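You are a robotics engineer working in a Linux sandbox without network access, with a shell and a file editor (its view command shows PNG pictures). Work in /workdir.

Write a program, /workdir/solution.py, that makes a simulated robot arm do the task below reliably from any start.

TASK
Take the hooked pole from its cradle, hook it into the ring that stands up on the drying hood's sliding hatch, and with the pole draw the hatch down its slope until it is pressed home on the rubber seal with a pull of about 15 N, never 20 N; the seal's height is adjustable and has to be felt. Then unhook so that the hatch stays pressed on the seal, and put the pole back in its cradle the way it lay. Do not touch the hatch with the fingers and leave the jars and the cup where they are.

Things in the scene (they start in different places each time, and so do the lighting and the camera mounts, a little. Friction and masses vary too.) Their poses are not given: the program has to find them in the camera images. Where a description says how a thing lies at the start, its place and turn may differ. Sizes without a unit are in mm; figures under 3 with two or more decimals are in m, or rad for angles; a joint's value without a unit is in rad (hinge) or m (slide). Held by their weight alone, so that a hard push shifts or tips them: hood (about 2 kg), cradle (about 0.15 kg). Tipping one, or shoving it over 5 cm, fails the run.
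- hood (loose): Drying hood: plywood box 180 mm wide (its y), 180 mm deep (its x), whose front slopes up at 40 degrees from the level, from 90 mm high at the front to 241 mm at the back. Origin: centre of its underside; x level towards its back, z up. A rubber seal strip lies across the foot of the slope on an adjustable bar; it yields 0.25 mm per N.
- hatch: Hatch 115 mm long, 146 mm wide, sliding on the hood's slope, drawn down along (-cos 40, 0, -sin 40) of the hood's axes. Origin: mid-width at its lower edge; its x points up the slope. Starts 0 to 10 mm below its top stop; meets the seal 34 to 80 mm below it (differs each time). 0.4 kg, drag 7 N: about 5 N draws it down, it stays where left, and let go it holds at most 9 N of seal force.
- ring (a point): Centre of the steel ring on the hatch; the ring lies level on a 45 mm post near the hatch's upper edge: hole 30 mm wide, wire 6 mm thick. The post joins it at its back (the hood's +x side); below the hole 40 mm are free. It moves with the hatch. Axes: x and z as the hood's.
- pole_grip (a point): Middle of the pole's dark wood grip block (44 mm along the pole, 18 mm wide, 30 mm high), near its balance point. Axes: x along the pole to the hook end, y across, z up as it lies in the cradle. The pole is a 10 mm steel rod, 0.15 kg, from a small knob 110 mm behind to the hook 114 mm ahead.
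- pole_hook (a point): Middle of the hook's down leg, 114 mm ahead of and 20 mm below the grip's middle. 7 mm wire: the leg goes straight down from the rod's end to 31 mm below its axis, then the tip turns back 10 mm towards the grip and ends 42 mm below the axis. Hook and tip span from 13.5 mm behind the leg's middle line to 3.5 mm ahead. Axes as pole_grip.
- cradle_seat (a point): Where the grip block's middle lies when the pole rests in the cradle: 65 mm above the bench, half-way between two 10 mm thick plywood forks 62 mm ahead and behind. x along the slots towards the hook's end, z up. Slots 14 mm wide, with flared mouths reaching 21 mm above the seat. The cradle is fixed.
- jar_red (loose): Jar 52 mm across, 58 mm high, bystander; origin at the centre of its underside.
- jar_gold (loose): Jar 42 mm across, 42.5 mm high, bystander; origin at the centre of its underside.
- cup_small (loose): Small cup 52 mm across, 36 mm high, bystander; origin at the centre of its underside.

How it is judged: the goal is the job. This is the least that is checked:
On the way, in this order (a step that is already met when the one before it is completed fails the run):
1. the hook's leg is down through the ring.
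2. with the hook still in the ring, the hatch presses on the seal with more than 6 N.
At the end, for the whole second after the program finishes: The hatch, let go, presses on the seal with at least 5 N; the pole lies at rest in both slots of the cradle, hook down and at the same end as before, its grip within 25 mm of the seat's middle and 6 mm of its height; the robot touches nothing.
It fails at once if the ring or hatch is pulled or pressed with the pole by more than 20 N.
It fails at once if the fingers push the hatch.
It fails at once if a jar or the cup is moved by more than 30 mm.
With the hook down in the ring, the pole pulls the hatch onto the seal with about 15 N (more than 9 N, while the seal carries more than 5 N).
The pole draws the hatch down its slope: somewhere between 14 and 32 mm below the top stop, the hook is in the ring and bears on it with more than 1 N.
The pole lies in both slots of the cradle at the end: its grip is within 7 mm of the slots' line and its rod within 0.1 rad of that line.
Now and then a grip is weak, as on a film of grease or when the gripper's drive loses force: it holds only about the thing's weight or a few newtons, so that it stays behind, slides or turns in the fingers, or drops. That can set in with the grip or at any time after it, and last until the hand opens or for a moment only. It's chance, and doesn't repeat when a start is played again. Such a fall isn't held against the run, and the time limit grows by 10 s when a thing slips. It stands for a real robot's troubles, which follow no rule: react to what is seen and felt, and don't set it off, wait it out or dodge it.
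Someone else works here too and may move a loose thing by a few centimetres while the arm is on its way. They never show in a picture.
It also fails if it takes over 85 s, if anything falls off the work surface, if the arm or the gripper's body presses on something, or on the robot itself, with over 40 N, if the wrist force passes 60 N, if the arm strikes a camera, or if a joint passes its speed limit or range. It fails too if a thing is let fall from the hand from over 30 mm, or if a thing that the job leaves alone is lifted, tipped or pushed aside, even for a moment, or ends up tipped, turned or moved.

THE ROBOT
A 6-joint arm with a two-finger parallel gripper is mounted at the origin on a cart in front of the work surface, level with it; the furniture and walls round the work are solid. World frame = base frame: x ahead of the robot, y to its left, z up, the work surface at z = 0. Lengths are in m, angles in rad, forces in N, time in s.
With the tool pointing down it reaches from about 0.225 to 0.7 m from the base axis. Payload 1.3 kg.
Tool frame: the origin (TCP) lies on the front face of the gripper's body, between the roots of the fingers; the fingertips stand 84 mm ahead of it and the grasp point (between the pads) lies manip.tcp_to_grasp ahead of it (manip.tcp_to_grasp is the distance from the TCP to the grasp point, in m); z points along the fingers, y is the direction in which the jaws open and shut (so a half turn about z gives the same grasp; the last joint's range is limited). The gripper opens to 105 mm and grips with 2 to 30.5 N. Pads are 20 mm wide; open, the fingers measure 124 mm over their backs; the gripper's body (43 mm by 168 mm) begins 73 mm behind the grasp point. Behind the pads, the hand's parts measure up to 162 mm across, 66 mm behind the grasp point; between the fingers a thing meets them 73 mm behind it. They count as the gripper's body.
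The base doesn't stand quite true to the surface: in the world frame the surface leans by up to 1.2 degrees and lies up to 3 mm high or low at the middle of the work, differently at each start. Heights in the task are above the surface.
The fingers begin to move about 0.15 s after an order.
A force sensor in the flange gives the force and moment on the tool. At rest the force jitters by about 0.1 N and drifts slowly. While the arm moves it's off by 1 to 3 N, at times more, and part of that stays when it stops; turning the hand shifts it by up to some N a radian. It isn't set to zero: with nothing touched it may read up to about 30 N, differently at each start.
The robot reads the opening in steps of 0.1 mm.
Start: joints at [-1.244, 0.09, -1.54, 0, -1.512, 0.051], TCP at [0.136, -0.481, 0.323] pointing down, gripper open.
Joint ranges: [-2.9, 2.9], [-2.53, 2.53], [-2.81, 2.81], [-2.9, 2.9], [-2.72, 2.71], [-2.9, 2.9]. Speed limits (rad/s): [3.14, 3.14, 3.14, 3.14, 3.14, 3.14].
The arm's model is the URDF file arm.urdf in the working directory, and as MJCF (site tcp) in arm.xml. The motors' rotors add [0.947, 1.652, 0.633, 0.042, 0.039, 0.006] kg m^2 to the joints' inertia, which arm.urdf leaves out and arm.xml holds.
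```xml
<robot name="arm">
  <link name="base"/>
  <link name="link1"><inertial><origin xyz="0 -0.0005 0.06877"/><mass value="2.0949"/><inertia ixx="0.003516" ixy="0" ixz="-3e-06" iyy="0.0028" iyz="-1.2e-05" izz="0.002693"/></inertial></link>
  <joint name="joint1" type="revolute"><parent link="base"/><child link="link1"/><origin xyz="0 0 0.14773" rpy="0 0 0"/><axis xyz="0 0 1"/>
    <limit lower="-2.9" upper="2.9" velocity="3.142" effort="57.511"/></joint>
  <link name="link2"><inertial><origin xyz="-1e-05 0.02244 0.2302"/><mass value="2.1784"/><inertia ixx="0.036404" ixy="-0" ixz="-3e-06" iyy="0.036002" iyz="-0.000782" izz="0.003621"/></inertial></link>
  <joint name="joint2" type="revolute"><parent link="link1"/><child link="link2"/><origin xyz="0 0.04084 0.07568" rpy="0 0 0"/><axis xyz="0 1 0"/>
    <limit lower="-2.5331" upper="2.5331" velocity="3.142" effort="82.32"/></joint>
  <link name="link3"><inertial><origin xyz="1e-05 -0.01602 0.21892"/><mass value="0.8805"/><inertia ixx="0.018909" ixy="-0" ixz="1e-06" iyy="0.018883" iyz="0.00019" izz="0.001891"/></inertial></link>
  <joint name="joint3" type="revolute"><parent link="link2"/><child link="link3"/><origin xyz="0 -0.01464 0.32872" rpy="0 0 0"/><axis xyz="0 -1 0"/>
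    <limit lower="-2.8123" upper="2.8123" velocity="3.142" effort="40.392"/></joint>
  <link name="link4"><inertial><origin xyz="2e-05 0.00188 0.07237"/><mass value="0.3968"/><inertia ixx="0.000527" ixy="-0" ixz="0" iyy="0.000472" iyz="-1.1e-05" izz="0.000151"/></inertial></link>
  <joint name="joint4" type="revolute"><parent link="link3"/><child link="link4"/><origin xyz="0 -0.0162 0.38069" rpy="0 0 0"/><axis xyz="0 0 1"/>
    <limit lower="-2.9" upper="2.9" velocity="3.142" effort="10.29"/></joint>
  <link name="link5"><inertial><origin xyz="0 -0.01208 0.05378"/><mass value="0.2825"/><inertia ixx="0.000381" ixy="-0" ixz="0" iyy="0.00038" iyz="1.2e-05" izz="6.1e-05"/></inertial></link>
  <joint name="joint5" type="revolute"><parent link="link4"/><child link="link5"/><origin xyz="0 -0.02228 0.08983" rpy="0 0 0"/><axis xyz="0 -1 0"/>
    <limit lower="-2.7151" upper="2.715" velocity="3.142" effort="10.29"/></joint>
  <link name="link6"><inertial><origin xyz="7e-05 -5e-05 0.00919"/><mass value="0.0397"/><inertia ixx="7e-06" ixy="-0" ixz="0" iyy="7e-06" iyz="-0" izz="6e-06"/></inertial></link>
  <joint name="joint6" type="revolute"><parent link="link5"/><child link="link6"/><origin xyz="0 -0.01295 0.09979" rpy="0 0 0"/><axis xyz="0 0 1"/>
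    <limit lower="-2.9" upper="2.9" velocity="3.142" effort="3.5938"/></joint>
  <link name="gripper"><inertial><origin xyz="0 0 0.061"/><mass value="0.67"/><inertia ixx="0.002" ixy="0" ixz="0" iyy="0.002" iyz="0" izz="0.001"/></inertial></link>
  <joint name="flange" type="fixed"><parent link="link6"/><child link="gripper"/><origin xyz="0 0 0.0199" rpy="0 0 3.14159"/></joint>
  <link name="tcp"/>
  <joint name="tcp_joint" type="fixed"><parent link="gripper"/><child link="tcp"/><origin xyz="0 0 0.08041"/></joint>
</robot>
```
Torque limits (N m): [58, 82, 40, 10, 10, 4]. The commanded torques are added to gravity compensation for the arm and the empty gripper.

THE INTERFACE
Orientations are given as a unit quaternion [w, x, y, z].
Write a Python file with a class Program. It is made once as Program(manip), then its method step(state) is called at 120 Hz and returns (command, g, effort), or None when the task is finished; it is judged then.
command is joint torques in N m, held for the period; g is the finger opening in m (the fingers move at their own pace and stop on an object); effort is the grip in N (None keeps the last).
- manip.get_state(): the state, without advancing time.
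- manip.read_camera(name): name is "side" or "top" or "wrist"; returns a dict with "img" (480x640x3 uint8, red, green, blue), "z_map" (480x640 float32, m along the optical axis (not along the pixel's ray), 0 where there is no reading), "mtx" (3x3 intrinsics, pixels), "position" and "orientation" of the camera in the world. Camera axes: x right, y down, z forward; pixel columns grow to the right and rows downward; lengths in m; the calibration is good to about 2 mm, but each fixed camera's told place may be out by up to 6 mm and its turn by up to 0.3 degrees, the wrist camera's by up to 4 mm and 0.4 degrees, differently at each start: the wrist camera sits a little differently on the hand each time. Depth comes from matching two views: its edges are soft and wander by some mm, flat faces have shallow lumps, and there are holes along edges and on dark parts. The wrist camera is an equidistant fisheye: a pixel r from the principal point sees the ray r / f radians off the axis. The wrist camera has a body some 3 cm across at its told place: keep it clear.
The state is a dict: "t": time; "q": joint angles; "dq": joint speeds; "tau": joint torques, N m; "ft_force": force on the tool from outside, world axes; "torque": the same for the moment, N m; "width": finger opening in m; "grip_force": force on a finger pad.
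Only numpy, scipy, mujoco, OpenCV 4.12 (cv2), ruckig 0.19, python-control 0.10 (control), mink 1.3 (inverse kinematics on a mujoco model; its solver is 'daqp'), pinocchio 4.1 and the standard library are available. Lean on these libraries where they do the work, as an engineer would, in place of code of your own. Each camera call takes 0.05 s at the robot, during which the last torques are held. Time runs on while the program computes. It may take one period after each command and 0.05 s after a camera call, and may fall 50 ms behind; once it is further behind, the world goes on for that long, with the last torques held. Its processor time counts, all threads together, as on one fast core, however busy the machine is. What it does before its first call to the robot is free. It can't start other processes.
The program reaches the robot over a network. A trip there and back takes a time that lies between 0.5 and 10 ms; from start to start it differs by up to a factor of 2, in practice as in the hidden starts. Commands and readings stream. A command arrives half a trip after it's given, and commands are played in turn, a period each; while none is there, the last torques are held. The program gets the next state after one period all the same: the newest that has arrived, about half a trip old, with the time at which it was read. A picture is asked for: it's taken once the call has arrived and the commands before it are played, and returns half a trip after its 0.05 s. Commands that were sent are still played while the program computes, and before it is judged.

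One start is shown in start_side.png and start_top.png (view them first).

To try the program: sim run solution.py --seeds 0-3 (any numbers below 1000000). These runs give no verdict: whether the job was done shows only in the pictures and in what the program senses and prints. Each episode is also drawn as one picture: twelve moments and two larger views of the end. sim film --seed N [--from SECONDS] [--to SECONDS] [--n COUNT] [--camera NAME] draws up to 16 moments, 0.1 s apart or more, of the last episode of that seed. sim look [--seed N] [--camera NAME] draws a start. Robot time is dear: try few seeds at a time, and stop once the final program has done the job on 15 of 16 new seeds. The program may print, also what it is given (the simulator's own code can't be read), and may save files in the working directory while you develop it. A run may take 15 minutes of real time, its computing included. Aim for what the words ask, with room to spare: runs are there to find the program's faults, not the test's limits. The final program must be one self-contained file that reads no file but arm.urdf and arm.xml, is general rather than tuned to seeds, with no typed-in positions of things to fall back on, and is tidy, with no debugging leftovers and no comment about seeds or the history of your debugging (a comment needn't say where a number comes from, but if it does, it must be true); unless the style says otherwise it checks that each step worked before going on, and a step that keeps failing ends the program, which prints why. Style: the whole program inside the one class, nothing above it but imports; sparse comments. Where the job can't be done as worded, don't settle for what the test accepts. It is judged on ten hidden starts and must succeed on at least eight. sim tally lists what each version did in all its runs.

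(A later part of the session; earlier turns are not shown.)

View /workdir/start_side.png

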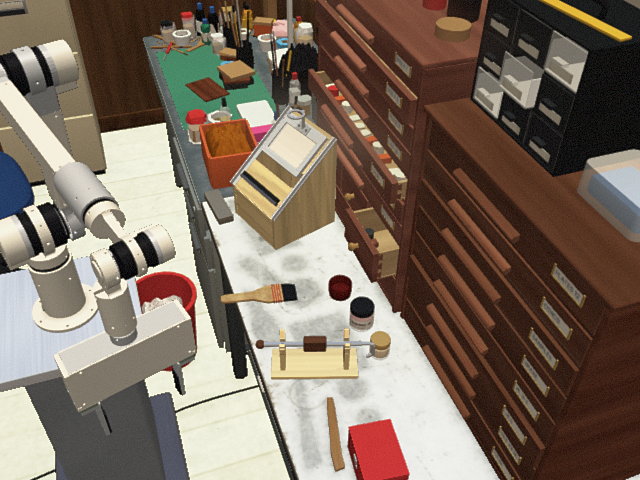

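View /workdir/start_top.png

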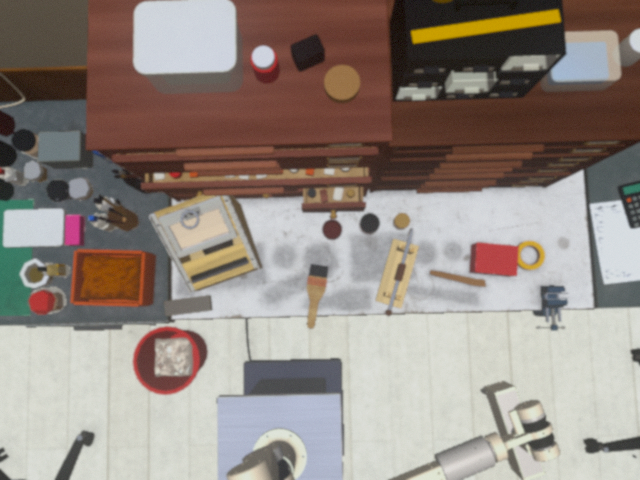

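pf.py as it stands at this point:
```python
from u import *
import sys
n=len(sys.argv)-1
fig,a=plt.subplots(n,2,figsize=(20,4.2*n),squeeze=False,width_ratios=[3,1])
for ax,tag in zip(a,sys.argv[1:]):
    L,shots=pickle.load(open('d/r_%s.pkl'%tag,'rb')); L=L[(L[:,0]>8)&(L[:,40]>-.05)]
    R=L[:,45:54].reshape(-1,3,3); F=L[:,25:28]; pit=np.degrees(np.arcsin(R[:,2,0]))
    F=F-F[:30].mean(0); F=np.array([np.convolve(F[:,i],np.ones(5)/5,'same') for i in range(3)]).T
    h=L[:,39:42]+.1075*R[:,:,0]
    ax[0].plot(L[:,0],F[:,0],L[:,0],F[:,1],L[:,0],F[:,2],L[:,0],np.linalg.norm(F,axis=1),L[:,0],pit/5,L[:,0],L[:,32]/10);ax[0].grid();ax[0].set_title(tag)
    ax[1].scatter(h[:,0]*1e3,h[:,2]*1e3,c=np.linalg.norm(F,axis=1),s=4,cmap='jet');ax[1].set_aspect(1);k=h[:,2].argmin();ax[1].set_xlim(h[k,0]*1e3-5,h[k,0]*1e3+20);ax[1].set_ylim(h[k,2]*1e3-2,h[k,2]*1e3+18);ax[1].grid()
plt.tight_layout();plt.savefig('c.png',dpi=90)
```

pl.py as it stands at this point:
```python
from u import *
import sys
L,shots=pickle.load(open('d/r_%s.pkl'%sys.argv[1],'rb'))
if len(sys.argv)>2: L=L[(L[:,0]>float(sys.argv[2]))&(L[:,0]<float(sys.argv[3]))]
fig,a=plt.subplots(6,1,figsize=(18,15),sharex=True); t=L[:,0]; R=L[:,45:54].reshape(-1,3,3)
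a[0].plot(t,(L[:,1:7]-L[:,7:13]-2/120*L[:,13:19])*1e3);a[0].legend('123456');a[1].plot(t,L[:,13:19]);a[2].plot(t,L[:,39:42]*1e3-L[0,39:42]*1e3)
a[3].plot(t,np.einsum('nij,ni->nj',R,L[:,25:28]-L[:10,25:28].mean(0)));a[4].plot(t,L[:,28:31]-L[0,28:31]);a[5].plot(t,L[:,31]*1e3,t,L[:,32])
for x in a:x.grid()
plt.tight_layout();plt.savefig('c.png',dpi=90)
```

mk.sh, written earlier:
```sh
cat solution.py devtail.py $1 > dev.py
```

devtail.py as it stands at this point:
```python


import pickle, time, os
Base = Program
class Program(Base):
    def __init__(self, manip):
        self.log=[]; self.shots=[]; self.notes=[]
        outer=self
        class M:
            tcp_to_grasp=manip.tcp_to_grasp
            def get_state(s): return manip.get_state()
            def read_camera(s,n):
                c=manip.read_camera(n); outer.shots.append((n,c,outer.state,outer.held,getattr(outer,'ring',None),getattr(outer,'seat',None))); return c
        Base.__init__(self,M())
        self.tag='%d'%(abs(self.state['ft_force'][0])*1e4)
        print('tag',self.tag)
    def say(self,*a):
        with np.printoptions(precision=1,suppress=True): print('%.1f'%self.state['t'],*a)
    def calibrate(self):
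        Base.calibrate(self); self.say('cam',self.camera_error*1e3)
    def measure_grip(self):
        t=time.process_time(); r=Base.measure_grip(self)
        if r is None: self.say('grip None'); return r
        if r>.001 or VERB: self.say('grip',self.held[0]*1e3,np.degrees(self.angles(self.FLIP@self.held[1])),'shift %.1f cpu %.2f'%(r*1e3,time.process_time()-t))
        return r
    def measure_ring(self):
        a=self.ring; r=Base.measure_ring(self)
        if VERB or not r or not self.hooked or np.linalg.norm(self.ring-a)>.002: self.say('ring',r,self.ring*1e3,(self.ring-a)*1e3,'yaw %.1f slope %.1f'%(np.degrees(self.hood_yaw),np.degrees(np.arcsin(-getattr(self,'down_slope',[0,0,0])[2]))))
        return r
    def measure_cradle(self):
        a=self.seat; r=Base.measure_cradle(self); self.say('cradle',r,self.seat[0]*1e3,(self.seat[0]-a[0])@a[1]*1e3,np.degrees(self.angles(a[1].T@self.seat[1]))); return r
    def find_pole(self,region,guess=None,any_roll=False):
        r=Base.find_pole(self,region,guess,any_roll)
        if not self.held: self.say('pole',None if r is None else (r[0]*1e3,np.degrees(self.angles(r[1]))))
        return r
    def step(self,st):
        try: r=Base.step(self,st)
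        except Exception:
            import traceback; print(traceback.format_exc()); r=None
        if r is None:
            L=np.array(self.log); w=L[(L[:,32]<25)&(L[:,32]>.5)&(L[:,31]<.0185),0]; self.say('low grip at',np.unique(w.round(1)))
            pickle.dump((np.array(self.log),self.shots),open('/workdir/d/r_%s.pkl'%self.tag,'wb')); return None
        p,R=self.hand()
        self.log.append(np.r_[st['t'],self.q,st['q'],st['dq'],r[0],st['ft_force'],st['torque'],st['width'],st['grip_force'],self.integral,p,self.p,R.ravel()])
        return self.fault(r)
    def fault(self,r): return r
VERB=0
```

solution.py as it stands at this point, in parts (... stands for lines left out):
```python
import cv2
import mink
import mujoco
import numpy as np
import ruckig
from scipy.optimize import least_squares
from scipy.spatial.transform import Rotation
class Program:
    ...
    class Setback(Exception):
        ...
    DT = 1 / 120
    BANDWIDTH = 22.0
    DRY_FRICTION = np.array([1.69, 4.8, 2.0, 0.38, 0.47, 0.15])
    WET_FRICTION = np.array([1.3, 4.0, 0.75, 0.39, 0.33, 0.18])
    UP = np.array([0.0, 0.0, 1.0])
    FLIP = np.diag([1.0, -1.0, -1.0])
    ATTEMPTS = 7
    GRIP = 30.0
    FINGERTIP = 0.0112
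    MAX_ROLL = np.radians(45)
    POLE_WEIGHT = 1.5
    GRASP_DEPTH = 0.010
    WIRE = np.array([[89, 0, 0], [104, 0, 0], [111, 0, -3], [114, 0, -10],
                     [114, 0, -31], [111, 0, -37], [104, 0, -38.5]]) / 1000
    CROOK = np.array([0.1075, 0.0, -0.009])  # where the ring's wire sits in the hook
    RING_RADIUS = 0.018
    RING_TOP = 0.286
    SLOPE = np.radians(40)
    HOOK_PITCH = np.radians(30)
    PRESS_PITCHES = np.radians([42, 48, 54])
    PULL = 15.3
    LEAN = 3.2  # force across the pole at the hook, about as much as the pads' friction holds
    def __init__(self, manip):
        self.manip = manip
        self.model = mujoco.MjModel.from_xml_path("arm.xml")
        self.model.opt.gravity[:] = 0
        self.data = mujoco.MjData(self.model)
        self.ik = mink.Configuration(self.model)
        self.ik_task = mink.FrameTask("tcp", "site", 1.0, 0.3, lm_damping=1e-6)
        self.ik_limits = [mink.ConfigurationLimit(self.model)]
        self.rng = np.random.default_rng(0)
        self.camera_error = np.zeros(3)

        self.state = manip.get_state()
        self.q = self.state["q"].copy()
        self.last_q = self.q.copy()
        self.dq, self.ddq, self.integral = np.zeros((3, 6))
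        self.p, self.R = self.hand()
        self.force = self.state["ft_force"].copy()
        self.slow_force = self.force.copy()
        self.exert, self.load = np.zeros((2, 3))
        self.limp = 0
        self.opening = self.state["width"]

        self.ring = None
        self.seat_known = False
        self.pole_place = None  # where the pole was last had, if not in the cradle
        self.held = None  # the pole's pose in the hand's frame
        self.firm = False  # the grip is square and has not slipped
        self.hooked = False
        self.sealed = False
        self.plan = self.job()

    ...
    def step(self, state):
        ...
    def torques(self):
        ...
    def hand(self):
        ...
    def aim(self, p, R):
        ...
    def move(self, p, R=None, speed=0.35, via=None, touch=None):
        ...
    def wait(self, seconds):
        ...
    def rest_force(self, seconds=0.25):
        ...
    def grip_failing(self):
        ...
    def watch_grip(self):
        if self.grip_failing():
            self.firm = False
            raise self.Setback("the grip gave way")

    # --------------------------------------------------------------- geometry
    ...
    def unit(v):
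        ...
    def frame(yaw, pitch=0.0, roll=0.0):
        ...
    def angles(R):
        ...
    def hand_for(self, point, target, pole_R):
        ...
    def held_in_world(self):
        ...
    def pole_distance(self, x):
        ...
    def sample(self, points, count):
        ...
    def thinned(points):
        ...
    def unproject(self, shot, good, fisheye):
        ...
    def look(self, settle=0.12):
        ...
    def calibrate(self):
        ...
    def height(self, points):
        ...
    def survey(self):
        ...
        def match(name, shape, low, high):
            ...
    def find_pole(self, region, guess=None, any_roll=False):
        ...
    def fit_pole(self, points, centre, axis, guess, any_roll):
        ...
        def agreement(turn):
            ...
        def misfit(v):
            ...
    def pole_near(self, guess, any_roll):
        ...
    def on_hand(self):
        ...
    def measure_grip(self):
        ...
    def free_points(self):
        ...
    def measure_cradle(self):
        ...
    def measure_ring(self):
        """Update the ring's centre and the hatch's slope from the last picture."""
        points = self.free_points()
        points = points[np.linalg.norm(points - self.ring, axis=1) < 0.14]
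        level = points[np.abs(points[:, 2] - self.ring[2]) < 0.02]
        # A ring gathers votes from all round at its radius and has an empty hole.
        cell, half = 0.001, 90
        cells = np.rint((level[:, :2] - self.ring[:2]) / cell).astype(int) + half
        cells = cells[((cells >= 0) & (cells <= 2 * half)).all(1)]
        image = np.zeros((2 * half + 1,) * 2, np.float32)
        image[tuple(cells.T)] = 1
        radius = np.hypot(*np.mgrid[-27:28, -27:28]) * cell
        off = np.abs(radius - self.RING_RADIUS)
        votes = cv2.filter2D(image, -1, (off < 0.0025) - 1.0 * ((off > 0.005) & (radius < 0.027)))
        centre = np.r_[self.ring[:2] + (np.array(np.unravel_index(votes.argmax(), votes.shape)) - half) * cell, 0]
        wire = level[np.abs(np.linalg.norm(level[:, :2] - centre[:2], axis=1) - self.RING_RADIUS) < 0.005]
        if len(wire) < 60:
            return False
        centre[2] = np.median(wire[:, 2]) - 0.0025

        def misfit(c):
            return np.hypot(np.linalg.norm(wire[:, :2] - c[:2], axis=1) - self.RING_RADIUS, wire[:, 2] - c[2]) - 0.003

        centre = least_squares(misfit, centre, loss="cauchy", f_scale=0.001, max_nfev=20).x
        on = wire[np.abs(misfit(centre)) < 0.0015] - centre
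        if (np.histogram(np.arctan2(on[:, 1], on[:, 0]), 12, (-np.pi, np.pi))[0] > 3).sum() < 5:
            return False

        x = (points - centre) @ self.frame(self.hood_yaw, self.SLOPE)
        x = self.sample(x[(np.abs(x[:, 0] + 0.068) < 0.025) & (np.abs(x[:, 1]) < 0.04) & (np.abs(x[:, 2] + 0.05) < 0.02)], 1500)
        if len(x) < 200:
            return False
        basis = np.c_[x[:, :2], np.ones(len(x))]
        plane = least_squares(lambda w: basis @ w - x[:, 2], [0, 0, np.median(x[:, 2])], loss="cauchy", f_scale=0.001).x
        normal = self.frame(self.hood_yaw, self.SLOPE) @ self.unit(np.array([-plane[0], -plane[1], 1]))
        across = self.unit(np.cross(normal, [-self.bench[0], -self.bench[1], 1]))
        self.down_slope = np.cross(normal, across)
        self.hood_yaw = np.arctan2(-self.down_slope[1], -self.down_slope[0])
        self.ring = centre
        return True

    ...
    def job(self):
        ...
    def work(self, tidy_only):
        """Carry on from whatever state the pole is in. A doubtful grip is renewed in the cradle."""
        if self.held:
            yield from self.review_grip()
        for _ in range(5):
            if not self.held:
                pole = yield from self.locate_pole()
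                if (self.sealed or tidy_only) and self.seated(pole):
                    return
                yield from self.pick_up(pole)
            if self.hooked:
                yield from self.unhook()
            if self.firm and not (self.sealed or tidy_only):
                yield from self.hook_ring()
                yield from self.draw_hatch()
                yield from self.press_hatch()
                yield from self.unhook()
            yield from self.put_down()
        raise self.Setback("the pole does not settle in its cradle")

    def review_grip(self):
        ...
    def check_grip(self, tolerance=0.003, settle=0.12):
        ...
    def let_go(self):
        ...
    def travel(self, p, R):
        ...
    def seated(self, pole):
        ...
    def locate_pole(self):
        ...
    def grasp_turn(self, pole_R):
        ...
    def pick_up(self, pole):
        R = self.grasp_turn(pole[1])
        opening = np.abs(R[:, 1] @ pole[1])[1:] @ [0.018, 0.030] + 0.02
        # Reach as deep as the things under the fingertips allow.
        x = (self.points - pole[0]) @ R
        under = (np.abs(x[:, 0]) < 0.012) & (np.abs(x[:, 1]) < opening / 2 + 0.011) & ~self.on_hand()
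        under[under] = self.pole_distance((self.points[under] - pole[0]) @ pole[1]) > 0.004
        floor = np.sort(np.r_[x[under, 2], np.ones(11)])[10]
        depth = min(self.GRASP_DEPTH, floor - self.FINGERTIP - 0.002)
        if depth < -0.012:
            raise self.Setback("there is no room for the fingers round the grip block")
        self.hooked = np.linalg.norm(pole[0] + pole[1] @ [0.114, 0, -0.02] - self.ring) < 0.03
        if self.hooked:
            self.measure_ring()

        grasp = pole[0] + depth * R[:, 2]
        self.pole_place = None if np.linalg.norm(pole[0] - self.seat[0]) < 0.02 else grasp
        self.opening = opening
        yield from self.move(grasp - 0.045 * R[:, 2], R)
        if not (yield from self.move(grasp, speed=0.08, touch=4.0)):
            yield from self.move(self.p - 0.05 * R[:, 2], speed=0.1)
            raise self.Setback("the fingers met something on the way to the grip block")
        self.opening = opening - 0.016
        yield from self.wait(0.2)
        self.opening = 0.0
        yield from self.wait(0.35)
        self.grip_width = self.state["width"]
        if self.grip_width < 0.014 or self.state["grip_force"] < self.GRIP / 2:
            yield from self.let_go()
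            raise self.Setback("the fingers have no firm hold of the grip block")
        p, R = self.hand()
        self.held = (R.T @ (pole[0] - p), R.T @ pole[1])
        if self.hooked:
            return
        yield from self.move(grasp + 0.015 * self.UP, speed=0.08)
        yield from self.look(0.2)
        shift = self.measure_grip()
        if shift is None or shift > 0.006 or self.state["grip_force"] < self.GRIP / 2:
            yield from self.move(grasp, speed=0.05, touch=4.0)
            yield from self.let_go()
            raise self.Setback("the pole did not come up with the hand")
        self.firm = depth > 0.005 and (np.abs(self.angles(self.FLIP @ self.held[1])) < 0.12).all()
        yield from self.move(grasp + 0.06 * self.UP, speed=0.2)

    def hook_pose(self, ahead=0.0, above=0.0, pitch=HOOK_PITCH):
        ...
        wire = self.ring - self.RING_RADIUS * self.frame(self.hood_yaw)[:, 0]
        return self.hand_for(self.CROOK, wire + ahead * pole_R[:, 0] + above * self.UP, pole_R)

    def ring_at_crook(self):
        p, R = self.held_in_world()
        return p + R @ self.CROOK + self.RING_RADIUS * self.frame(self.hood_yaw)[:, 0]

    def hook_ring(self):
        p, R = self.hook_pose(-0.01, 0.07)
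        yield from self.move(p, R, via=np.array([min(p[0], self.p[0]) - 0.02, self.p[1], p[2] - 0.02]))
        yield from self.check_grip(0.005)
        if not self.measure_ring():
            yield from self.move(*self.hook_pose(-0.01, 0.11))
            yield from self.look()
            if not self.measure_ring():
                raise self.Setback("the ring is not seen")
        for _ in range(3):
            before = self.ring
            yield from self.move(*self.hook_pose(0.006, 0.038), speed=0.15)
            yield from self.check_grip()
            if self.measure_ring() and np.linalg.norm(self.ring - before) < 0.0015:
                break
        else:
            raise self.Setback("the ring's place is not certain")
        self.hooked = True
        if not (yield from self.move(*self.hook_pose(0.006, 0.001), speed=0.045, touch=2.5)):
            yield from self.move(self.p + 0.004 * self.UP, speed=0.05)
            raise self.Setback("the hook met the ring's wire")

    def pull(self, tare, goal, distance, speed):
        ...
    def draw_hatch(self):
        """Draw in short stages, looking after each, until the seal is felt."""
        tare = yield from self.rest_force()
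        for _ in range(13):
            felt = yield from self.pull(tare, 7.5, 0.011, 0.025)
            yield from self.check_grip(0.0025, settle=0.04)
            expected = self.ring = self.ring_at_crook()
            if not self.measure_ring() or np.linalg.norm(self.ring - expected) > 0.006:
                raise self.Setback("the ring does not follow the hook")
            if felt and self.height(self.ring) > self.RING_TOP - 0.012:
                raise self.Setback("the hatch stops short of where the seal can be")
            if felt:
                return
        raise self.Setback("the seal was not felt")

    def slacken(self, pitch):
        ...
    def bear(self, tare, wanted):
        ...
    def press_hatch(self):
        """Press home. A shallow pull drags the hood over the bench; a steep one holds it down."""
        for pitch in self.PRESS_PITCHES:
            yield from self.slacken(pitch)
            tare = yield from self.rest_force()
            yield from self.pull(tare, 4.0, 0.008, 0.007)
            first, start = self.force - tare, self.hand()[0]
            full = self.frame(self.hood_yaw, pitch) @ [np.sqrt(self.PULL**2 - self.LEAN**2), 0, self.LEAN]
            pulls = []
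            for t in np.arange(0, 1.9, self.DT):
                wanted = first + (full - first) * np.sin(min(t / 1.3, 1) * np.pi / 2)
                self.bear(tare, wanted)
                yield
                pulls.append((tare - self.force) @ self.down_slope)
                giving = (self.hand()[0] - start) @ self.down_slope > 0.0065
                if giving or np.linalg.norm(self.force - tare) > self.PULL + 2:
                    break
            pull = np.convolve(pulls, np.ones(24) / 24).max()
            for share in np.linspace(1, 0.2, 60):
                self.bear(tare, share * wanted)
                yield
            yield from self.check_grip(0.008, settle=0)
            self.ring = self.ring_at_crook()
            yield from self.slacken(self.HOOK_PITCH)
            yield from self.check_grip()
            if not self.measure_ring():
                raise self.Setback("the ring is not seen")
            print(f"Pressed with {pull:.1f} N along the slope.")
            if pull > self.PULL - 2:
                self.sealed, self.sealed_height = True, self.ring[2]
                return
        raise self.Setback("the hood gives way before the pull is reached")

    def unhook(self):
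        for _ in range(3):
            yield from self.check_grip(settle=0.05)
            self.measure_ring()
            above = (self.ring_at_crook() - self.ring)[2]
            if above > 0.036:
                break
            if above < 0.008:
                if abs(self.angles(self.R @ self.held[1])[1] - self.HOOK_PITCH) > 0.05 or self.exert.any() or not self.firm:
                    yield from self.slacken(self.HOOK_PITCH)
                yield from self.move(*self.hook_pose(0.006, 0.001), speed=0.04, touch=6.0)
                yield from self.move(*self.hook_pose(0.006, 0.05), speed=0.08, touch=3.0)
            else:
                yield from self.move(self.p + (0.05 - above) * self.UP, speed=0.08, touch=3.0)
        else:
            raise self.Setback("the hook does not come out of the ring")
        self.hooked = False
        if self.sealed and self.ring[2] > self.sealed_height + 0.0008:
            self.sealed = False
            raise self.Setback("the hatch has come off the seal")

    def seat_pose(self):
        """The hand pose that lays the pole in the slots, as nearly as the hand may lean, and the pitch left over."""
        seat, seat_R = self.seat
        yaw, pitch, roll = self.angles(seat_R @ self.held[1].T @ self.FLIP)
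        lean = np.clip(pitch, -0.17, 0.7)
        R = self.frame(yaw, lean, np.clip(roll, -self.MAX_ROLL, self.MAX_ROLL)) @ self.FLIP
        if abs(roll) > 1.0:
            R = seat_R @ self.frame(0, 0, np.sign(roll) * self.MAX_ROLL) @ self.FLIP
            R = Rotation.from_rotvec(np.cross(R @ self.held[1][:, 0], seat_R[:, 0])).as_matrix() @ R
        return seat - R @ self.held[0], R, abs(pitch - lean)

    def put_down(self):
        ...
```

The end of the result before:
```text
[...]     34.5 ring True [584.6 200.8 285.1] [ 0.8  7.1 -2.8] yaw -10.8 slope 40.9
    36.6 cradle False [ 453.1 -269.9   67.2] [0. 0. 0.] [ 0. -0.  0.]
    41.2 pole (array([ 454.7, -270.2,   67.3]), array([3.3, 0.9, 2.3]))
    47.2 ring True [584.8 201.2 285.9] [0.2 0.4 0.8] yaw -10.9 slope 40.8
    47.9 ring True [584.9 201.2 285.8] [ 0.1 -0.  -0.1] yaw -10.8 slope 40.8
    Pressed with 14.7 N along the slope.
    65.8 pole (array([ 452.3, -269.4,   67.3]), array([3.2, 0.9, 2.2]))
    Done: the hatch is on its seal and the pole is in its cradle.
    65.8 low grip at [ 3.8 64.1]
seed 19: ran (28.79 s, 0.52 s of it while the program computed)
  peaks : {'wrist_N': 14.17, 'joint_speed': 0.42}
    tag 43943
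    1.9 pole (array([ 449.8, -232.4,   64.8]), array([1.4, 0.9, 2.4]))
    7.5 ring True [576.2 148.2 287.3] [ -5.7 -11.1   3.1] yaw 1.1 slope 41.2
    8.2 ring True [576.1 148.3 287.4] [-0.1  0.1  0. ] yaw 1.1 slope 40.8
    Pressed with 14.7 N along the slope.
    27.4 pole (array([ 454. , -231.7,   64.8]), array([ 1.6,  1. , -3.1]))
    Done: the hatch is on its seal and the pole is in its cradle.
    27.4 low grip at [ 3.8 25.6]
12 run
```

```bash
cd /workdir; sim film --seed 18 --from 12.4 --to 15 --n 12 --camera wrist; ls -la d | tail -5; du -sh d
```

```text
picture: /workdir/pics/part_1_18.png
-rw-r--r-- 1 agent agent 28857960 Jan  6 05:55 r_53820.pkl
-rw-r--r-- 1 agent agent 67108864 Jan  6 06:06 r_56929.pkl
-rw-r--r-- 1 agent agent 40017432 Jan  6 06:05 r_59168.pkl
-rw-r--r-- 1 agent agent 40041624 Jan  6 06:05 r_66122.pkl
-rw-r--r-- 1 agent agent 44398738 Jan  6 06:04 r_79908.pkl
910M	d
```

View /workdir/pics/part_1_18.png

```bash
cd /workdir; python3 pf.py 43943 59168 27029;  cp c.png b.png; python3 pl.py 43943
```

View /workdir/c.png

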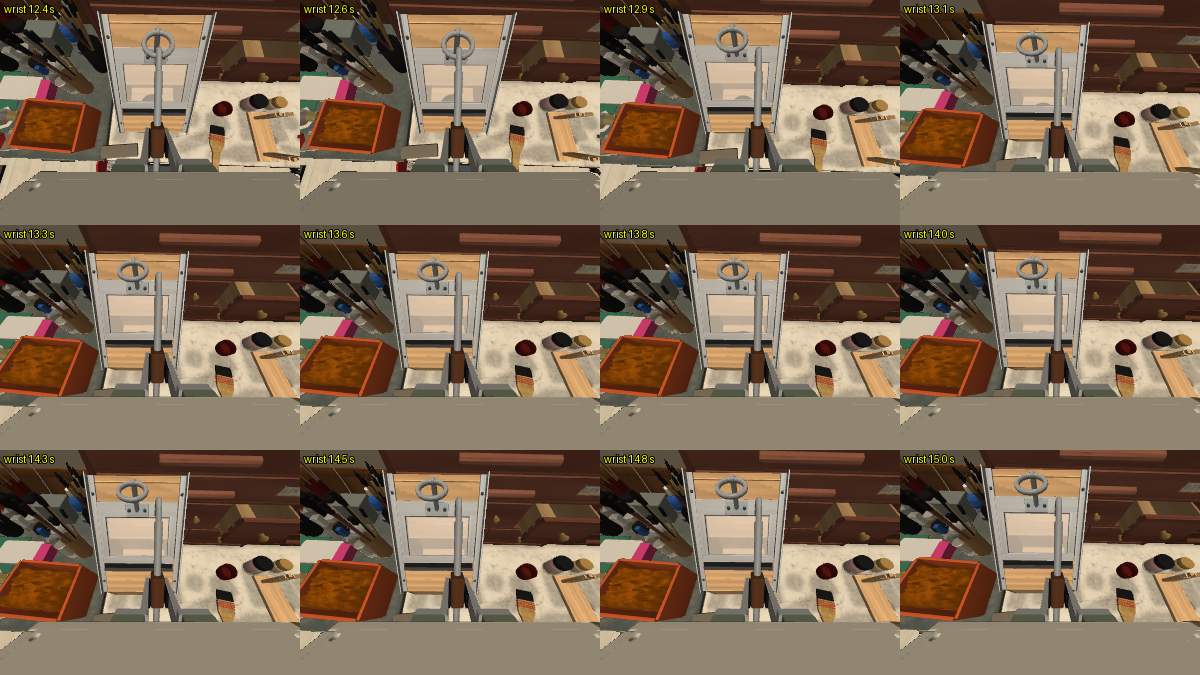

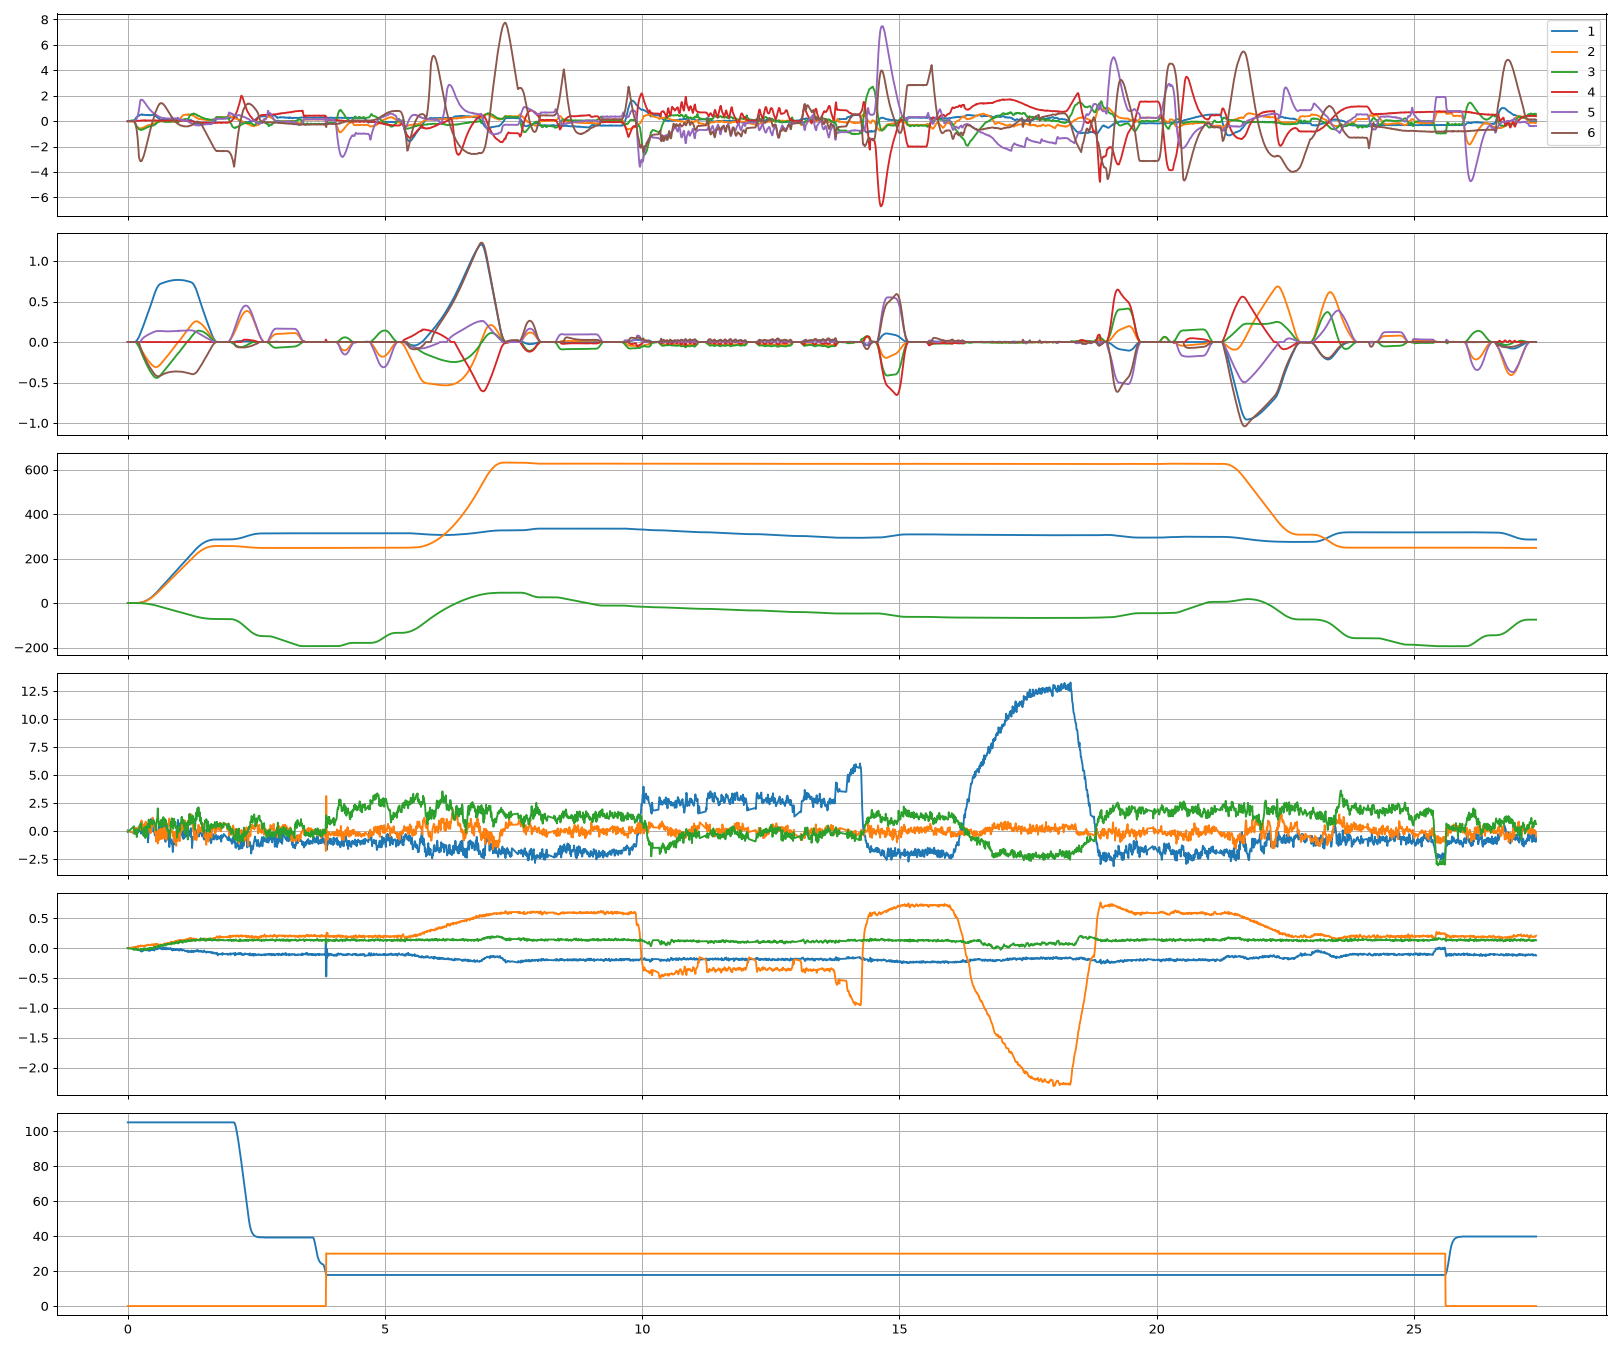

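```bash
cd /workdir; python3 - <<'E'
s=open('solution.py').read()
def rep(a,b):
    global s
    assert s.count(a)==1,a
    s=s.replace(a,b)
rep('''    def hook_ring(self):
''','''    def in_ring(self):
        p, R = self.held_in_world()
        offset = p + R @ self.LEG - self.ring
        return np.linalg.norm(offset[:2]) < 0.015 and abs(offset[2]) < 0.014

    def check_hook(self, tolerance=0.003, settle=0.04):
        yield from self.check_grip(tolerance, settle)
        self.ring = self.ring_at_crook()
        if not (self.measure_ring() and self.in_ring()):
            raise self.Setback("the hook is not in the ring")

    def hook_ring(self):
''')
rep('''    RING_RADIUS =''','''    LEG = np.array([0.114, 0.0, -0.02])
    RING_RADIUS =''')
rep("pole[1] @ [0.114, 0, -0.02]","pole[1] @ self.LEG")
rep('''        tare = yield from self.rest_force()
        for _ in range(13):''','''        yield from self.check_hook()
        tare = yield from self.rest_force()
        for _ in range(13):''')
rep('''            yield from self.check_grip(0.0025, settle=0.04)
            expected = self.ring = self.ring_at_crook()
            if not self.measure_ring() or np.linalg.norm(self.ring - expected) > 0.006:
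                raise self.Setback("the ring does not follow the hook")
''','''            yield from self.check_hook()
''')
rep('''            tare = yield from self.rest_force()
            yield from self.pull(tare, 4.0, 0.008, 0.007)
''','''            yield from self.check_hook()
            tare = yield from self.rest_force()
            if not (yield from self.pull(tare, 4.0, 0.009, 0.007)):
                raise self.Setback("the hook does not bear on the ring")
''')
rep('''            yield from self.check_grip(0.008, settle=0)
            self.ring = self.ring_at_crook()
            yield from self.slacken(self.HOOK_PITCH)
            yield from self.check_grip()
            if not self.measure_ring():
                raise self.Setback("the ring is not seen")
            print(f"Pressed with {pull:.1f} N along the slope.")
            if pull > self.PULL - 2:
                self.sealed, self.sealed_height = True, self.ring[2]
                return
''','''            print(f"Pressed with {pull:.1f} N along the slope.")
            yield from self.check_hook(0.01, settle=0)
            if pull > self.PULL - 2:
                yield from self.slacken(self.HOOK_PITCH)
                yield from self.check_hook()
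                self.sealed, self.sealed_height = True, self.height(self.ring)
                return
''')
a=s.index('    def unhook('); b=s.index('    def seat_pose(')
s=s[:a]+'''    def unhook(self):
        for _ in range(4):
            above = (self.ring_at_crook() - self.ring)[2]
            if above > 0.036:
                break
            if self.in_ring():
                yield from self.slacken(self.HOOK_PITCH)
                yield from self.move(*self.hook_pose(0.006, 0.001), speed=0.04, touch=5.0)
            if not (yield from self.move(self.p + (0.05 - above) * self.UP, speed=0.08, touch=3.0)):
                # Caught under the wire: drop back and shift towards the hole's middle.
                p, R = self.held_in_world()
                inward = (self.ring - p - R @ self.LEG) * [1, 1, 0]
                inward *= 1 if np.linalg.norm(inward) < self.RING_RADIUS else -1
                yield from self.move(self.p - 0.004 * self.UP + 0.005 * self.unit(inward), speed=0.04, touch=6.0)
            yield from self.look(0.05)
            self.measure_grip()
            self.measure_ring()
        else:
            raise self.Setback("the hook does not come out of the ring")
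        self.hooked = False
        if self.sealed and self.height(self.ring) > self.sealed_height + 0.0008:
            self.sealed = False
            raise self.Setback("the hatch has come off the seal")

'''+s[b:]
rep('''            self.firm = False

    def check_grip''','''            self.firm = False
        if self.hooked:
            self.measure_ring()

    def check_grip''')
rep('''        if self.hooked:
            return
        yield from self.move(grasp + 0.015''','''        if self.hooked:
            yield from self.review_grip()
            return
        yield from self.move(grasp + 0.015''')
rep('''        normal = self.frame(self.hood_yaw, self.SLOPE) @''','''        if abs(plane[0]) > 0.08 or abs(plane[1]) > 0.2:
            return False
        normal = self.frame(self.hood_yaw, self.SLOPE) @''')
open('solution.py','w').write(s)
t=open('devtail.py').read()
t=t.replace("outer.shots.append((n,c,","outer.shots.append((n,dict(c,z_map=(c['z_map']*1e4).clip(0,65000).astype(np.uint16),img=cv2.imencode('.jpg',c['img'])[1]),")
t=t.replace("(np.array(self.log),self.shots)","(np.array(self.log),self.shots[-80:])")
open('devtail.py','w').write(t)
E
rm d/r_*
cat > f1.py <<'E'
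# fault injection, chosen by the start's sensor offset
FAULTS=dict(PLAN)
Dev=Program
class Program(Dev):
    def __init__(self,m):
        Dev.__init__(self,m); self.f=FAULTS.get(self.tag); self.over=False; print('FAULT',self.f)
    def step(self,st):
        f=self.f
        if f and not self.over and st['t']>f[1] and f[0]!='drive' and st['grip_force']>.3: st=dict(st,grip_force=30.)
        return Dev.step(self,st)
    def fault(self,r):
        f=self.f; t=self.state['t']
        if not f or self.over or t<f[1]: return r
        if r[1]>.02 and self.state['width']>.02: self.over=True; return r
        if f[0]=='drop':
            if t>f[1]+f[2]: self.over=True
            return r[0],.03,r[2]
        return r[0],r[1],2.0
E
cat > runf.sh <<'E'
sed "s/dict(PLAN)/$1/" f1.py > f2.py; sh mk.sh f2.py; sim run dev.py --seeds $2 > o.txt; grep -vE 'cradle True|cam \[|printed|low grip' o.txt | sed 's/(forces smoothed.*limit)//'
E
sh mk.sh; sim run dev.py --seeds 18 | grep -v 'cradle True'
sh runf.sh "{'2481':('grease',11.0),'52879':('drop',6.0,.25),'34998':('drop',11.5,.25),'79908':('drive',6.0)}" 8-11
```

```text
seed 18: ran (33.84 s, 1.08 s of it while the program computed)
  peaks (forces smoothed over 0.04 s; joint_speed as a share of its limit): {'wrist_N': 14.21, 'joint_speed': 0.44}; upsets: ['hood was moved 35 mm at 13.0 s']
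  printed:
    tag 56929
    0.0 cam [-1.6 -0.2 -2.6]
    1.8 pole (array([ 451.7, -270.4,   67.2]), array([3.3, 0.9, 0.8]))
    7.4 ring True [570.3 125.9 284.1] [-11.8 -12.6   6.2] yaw 1.9 slope 40.9
    8.1 ring True [570.3 125.5 284.1] [-0.  -0.3  0. ] yaw 1.8 slope 40.9
    9.2 ring True [570.4 125.5 283.9] [-5.1 -0.5 -4.1] yaw 1.9 slope 41.1
    13.5 ring True [554.9 158.3 263.3] [ 4.8 33.2 -2.4] yaw 1.9 slope 40.9
    Setback at 13.5 s: the hook is not in the ring.
    15.9 ring True [554.5 158.1 263.9] [-0.2 -0.3  0.5] yaw 1.4 slope 41.0
    16.6 ring True [554.9 158.1 263.9] [0.5 0.  0. ] yaw 1.7 slope 41.0
    17.8 ring True [555.  158.3 263.8] [-5.   0.  -4.2] yaw 1.7 slope 41.2
    20.0 ring True [554.5 158.3 263.2] [-3.2 -0.3 -2.5] yaw 1.8 slope 41.0
    Pressed with 14.8 N along the slope.
    23.6 grip [-0.   0.2 -9.6] [-0.1  1.2  0. ] shift 1.3 cpu 0.05
    24.7 ring True [554.1 158.4 262.9] [-2.4  0.5 -1.4] yaw 1.6 slope 41.0
    32.4 pole (array([ 452.6, -269.4,   67.3]), array([3.5, 0.9, 1.6]))
    Done: the hatch is on its seal and the pole is in its cradle.
    32.4 low grip at [3.8]
seed 18 drawn, picture: /workdir/pics/film_33_18.png
1 run
seed 8: ran (46.48 s, 0.95 s of it while the program computed)
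  peaks : {'wrist_N': 13.18, 'joint_speed': 0.4}
    tag 2481
    FAULT ('grease', 11.0)
    1.7 pole (array([ 471.1, -340.6,   67. ]), array([ 3.5, -0.4,  1.3]))
    7.4 ring True [580.9 113.  284.5] [-9.7 -4.   6.2] yaw 11.3 slope 39.7
    8.0 ring True [581.1 113.  284.6] [ 0.2 -0.   0.1] yaw 11.2 slope 39.6
    9.2 ring True [580.7 112.9 284.5] [-5.5 -1.1 -4. ] yaw 11.4 slope 39.7
    11.2 grip [ 1.4  0.3 -9.5] [-0.1  2.5  0. ] shift 2.7 cpu 0.05
    11.2 ring True [571.1 110.9 276.1] [ 1.8  0.2 -1.9] yaw 11.3 slope 39.5
    11.9 grip [10.3  0.2 -0.8] [-0.2  9.1  0. ] shift 12.4 cpu 0.04
    Setback at 11.9 s: the pole moved in the fingers.
    20.6 pole (array([ 474.4, -339.6,   67. ]), array([ 3.4, -0.4, -0.3]))
    26.3 ring True [570.9 111.  276. ] [ 0.  -0.  -0.3] yaw 11.2 slope 39.4
    27.0 ring True [571.1 110.9 276. ] [ 0.1 -0.1  0. ] yaw 11.3 slope 39.5
    28.1 ring True [570.6 110.9 276. ] [-5.5 -1.2 -4.1] yaw 11.3 slope 39.5
    32.6 ring True [548.2 106.5 256.7] [-2.9 -0.4 -2.6] yaw 11.3 slope 39.5
    Pressed with 14.9 N along the slope.
    36.2 grip [  0.2   0.3 -10. ] [-0.2  1.7 -0. ] shift 2.2 cpu 0.05
    37.3 ring True [547.3 106.2 256.1] [-2.4 -0.4 -1.7] yaw 11.4 slope 39.5
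    45.0 pole (array([ 473.9, -340.4,   67. ]), array([ 3.7, -0.5,  3.2]))
    Done: the hatch is on its seal and the pole is in its cradle.
seed 9: ran (52.74 s, 1.14 s of it while the program computed)
  peaks : {'wrist_N': 14.34, 'joint_speed': 0.47}; upsets: ['hood was moved 22 mm at 31.3 s']
    tag 52879
    FAULT ('drop', 6.0, 0.25)
    1.9 pole (array([ 479.8, -305.7,   68.2]), array([14.5, -0.7, -6.4]))
    Setback at 6.4 s: the grip gave way.
    8.6 pole (array([ 457.4, -204.3,   28.6]), array([12. ,  9. , -4.5]))
    9.7 pole (array([ 457.1, -204.4,   29.1]), array([12. ,  8.9, 21.1]))
    12.4 grip [-1.4  0.2  2.6] [-0.  -0.8  0. ] shift 4.8 cpu 0.04
    18.6 pole (array([ 484.7, -303.6,   68.3]), array([14.9, -0.7,  6.3]))
    24.2 ring True [576.9  84.5 278.6] [-13.3  -3.1   3. ] yaw 3.1 slope 39.6
    24.8 ring True [576.4  84.4 278.4] [-0.5 -0.1 -0.2] yaw 3.0 slope 39.4
    25.9 ring True [575.9  84.3 278.3] [-5.8 -0.4 -4. ] yaw 3.1 slope 39.5
    30.5 ring True [553.6  83.3 259.7] [-3.1  0.1 -2.9] yaw 2.9 slope 39.4
    Setback at 32.1 s: the hook does not bear on the ring.
    32.5 ring True [564.   64.1 259.9] [ 10.4 -19.2   0.1] yaw 2.8 slope 39.4
    35.1 ring True [564.2  64.4 260.4] [ 0.7 -0.3  0.6] yaw 2.7 slope 39.4
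    35.8 ring True [564.3  64.4 260.4] [ 0.2 -0.  -0. ] yaw 2.8 slope 39.3
    36.9 ring True [563.8  64.3 260.2] [-5.6 -0.7 -4. ] yaw 2.7 slope 39.4
    39.1 ring True [563.2  64.3 259.5] [-3.2 -0.2 -2.4] yaw 2.8 slope 39.3
    Pressed with 14.8 N along the slope.
    43.8 ring True [562.7  64.2 259.3] [-2.1  0.1 -1.4] yaw 2.8 slope 39.5
    51.3 pole (array([ 484.9, -304.1,   68.2]), array([14.7, -0.7,  6.6]))
    Done: the hatch is on its seal and the pole is in its cradle.
seed 10: stopped at 15.97 s: the arm or the gripper's body pressed on something with over 40 N (arm wrist2 on chest_a_c30) (15.97 s, 0.88 s of it while the program computed)
  peaks : {'wrist_N': 18.24, 'joint_speed': 0.8}
    tag 34998
    FAULT ('drop', 11.5, 0.25)
    1.8 pole (array([ 468.2, -309.2,   67.7]), array([-20.9,  -0.8,  -1.2]))
    7.5 ring True [584.5 162.  288. ] [-13.4  -4.9  11.4] yaw 10.1 slope 39.2
    8.1 ring True [584.5 162.2 288.1] [-0.   0.2  0.1] yaw 10.2 slope 39.1
    9.3 ring True [584.5 162.  288. ] [-5.1 -1.2 -4.1] yaw 10.1 slope 39.4
    Setback at 11.8 s: the grip gave way.
    12.1 grip None
    Setback at 12.2 s: the grip gave way.
    14.2 pole (array([599.1, 163.2, 232.2]), array([-81.9,  -2.6, -43.4]))
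seed 11: ran (39.41 s, 0.8 s of it while the program computed)
  peaks : {'wrist_N': 14.65, 'joint_speed': 0.39}
    tag 79908
    FAULT ('drive', 6.0)
    1.9 pole (array([ 484.5, -256.8,   64.7]), array([-17.1,   0.5,  -0.8]))
    Setback at 6.4 s: the grip gave way.
    12.0 pole (array([ 478.8, -254.5,   64.6]), array([-16.6,   0.5,  -3.9]))
    17.5 ring True [571.  101.5 278.2] [ 0.5 -4.   8.4] yaw 0.8 slope 40.2
    18.1 ring True [571.1 101.6 278.1] [ 0.1  0.1 -0.1] yaw 0.7 slope 40.2
    19.3 ring True [570.9 101.8 278.1] [-5.3  0.  -4. ] yaw 0.8 slope 40.3
    25.7 ring True [524.  100.9 238. ] [-3.  -0.1 -2.4] yaw 0.7 slope 40.3
    Pressed with 14.7 N along the slope.
    30.4 ring True [523.4 101.  237.6] [-2.4  0.3 -1.2] yaw 0.8 slope 40.5
    38.0 pole (array([ 478.8, -254.4,   64.6]), array([-16.9,   0.5,   1.2]))
    Done: the hatch is on its seal and the pole is in its cradle.
      7.3  7.4  7.5  7.6  7.7  7.8  7.9  8.   8.1  8.2  8.3  8.4  8.5  8.6
      8.7  8.8  8.9  9.   9.1  9.2  9.3  9.4  9.5  9.6  9.7  9.8  9.9 10.
     10.1 10.2 14.  36.2]
seed 8 drawn, picture: /workdir/pics/film_37_8.png
seed 9 drawn, picture: /workdir/pics/film_37_9.png
seed 10 drawn, picture: /workdir/pics/film_37_10.png
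seed 11 drawn, picture: /workdir/pics/film_37_11.png
4 run
```

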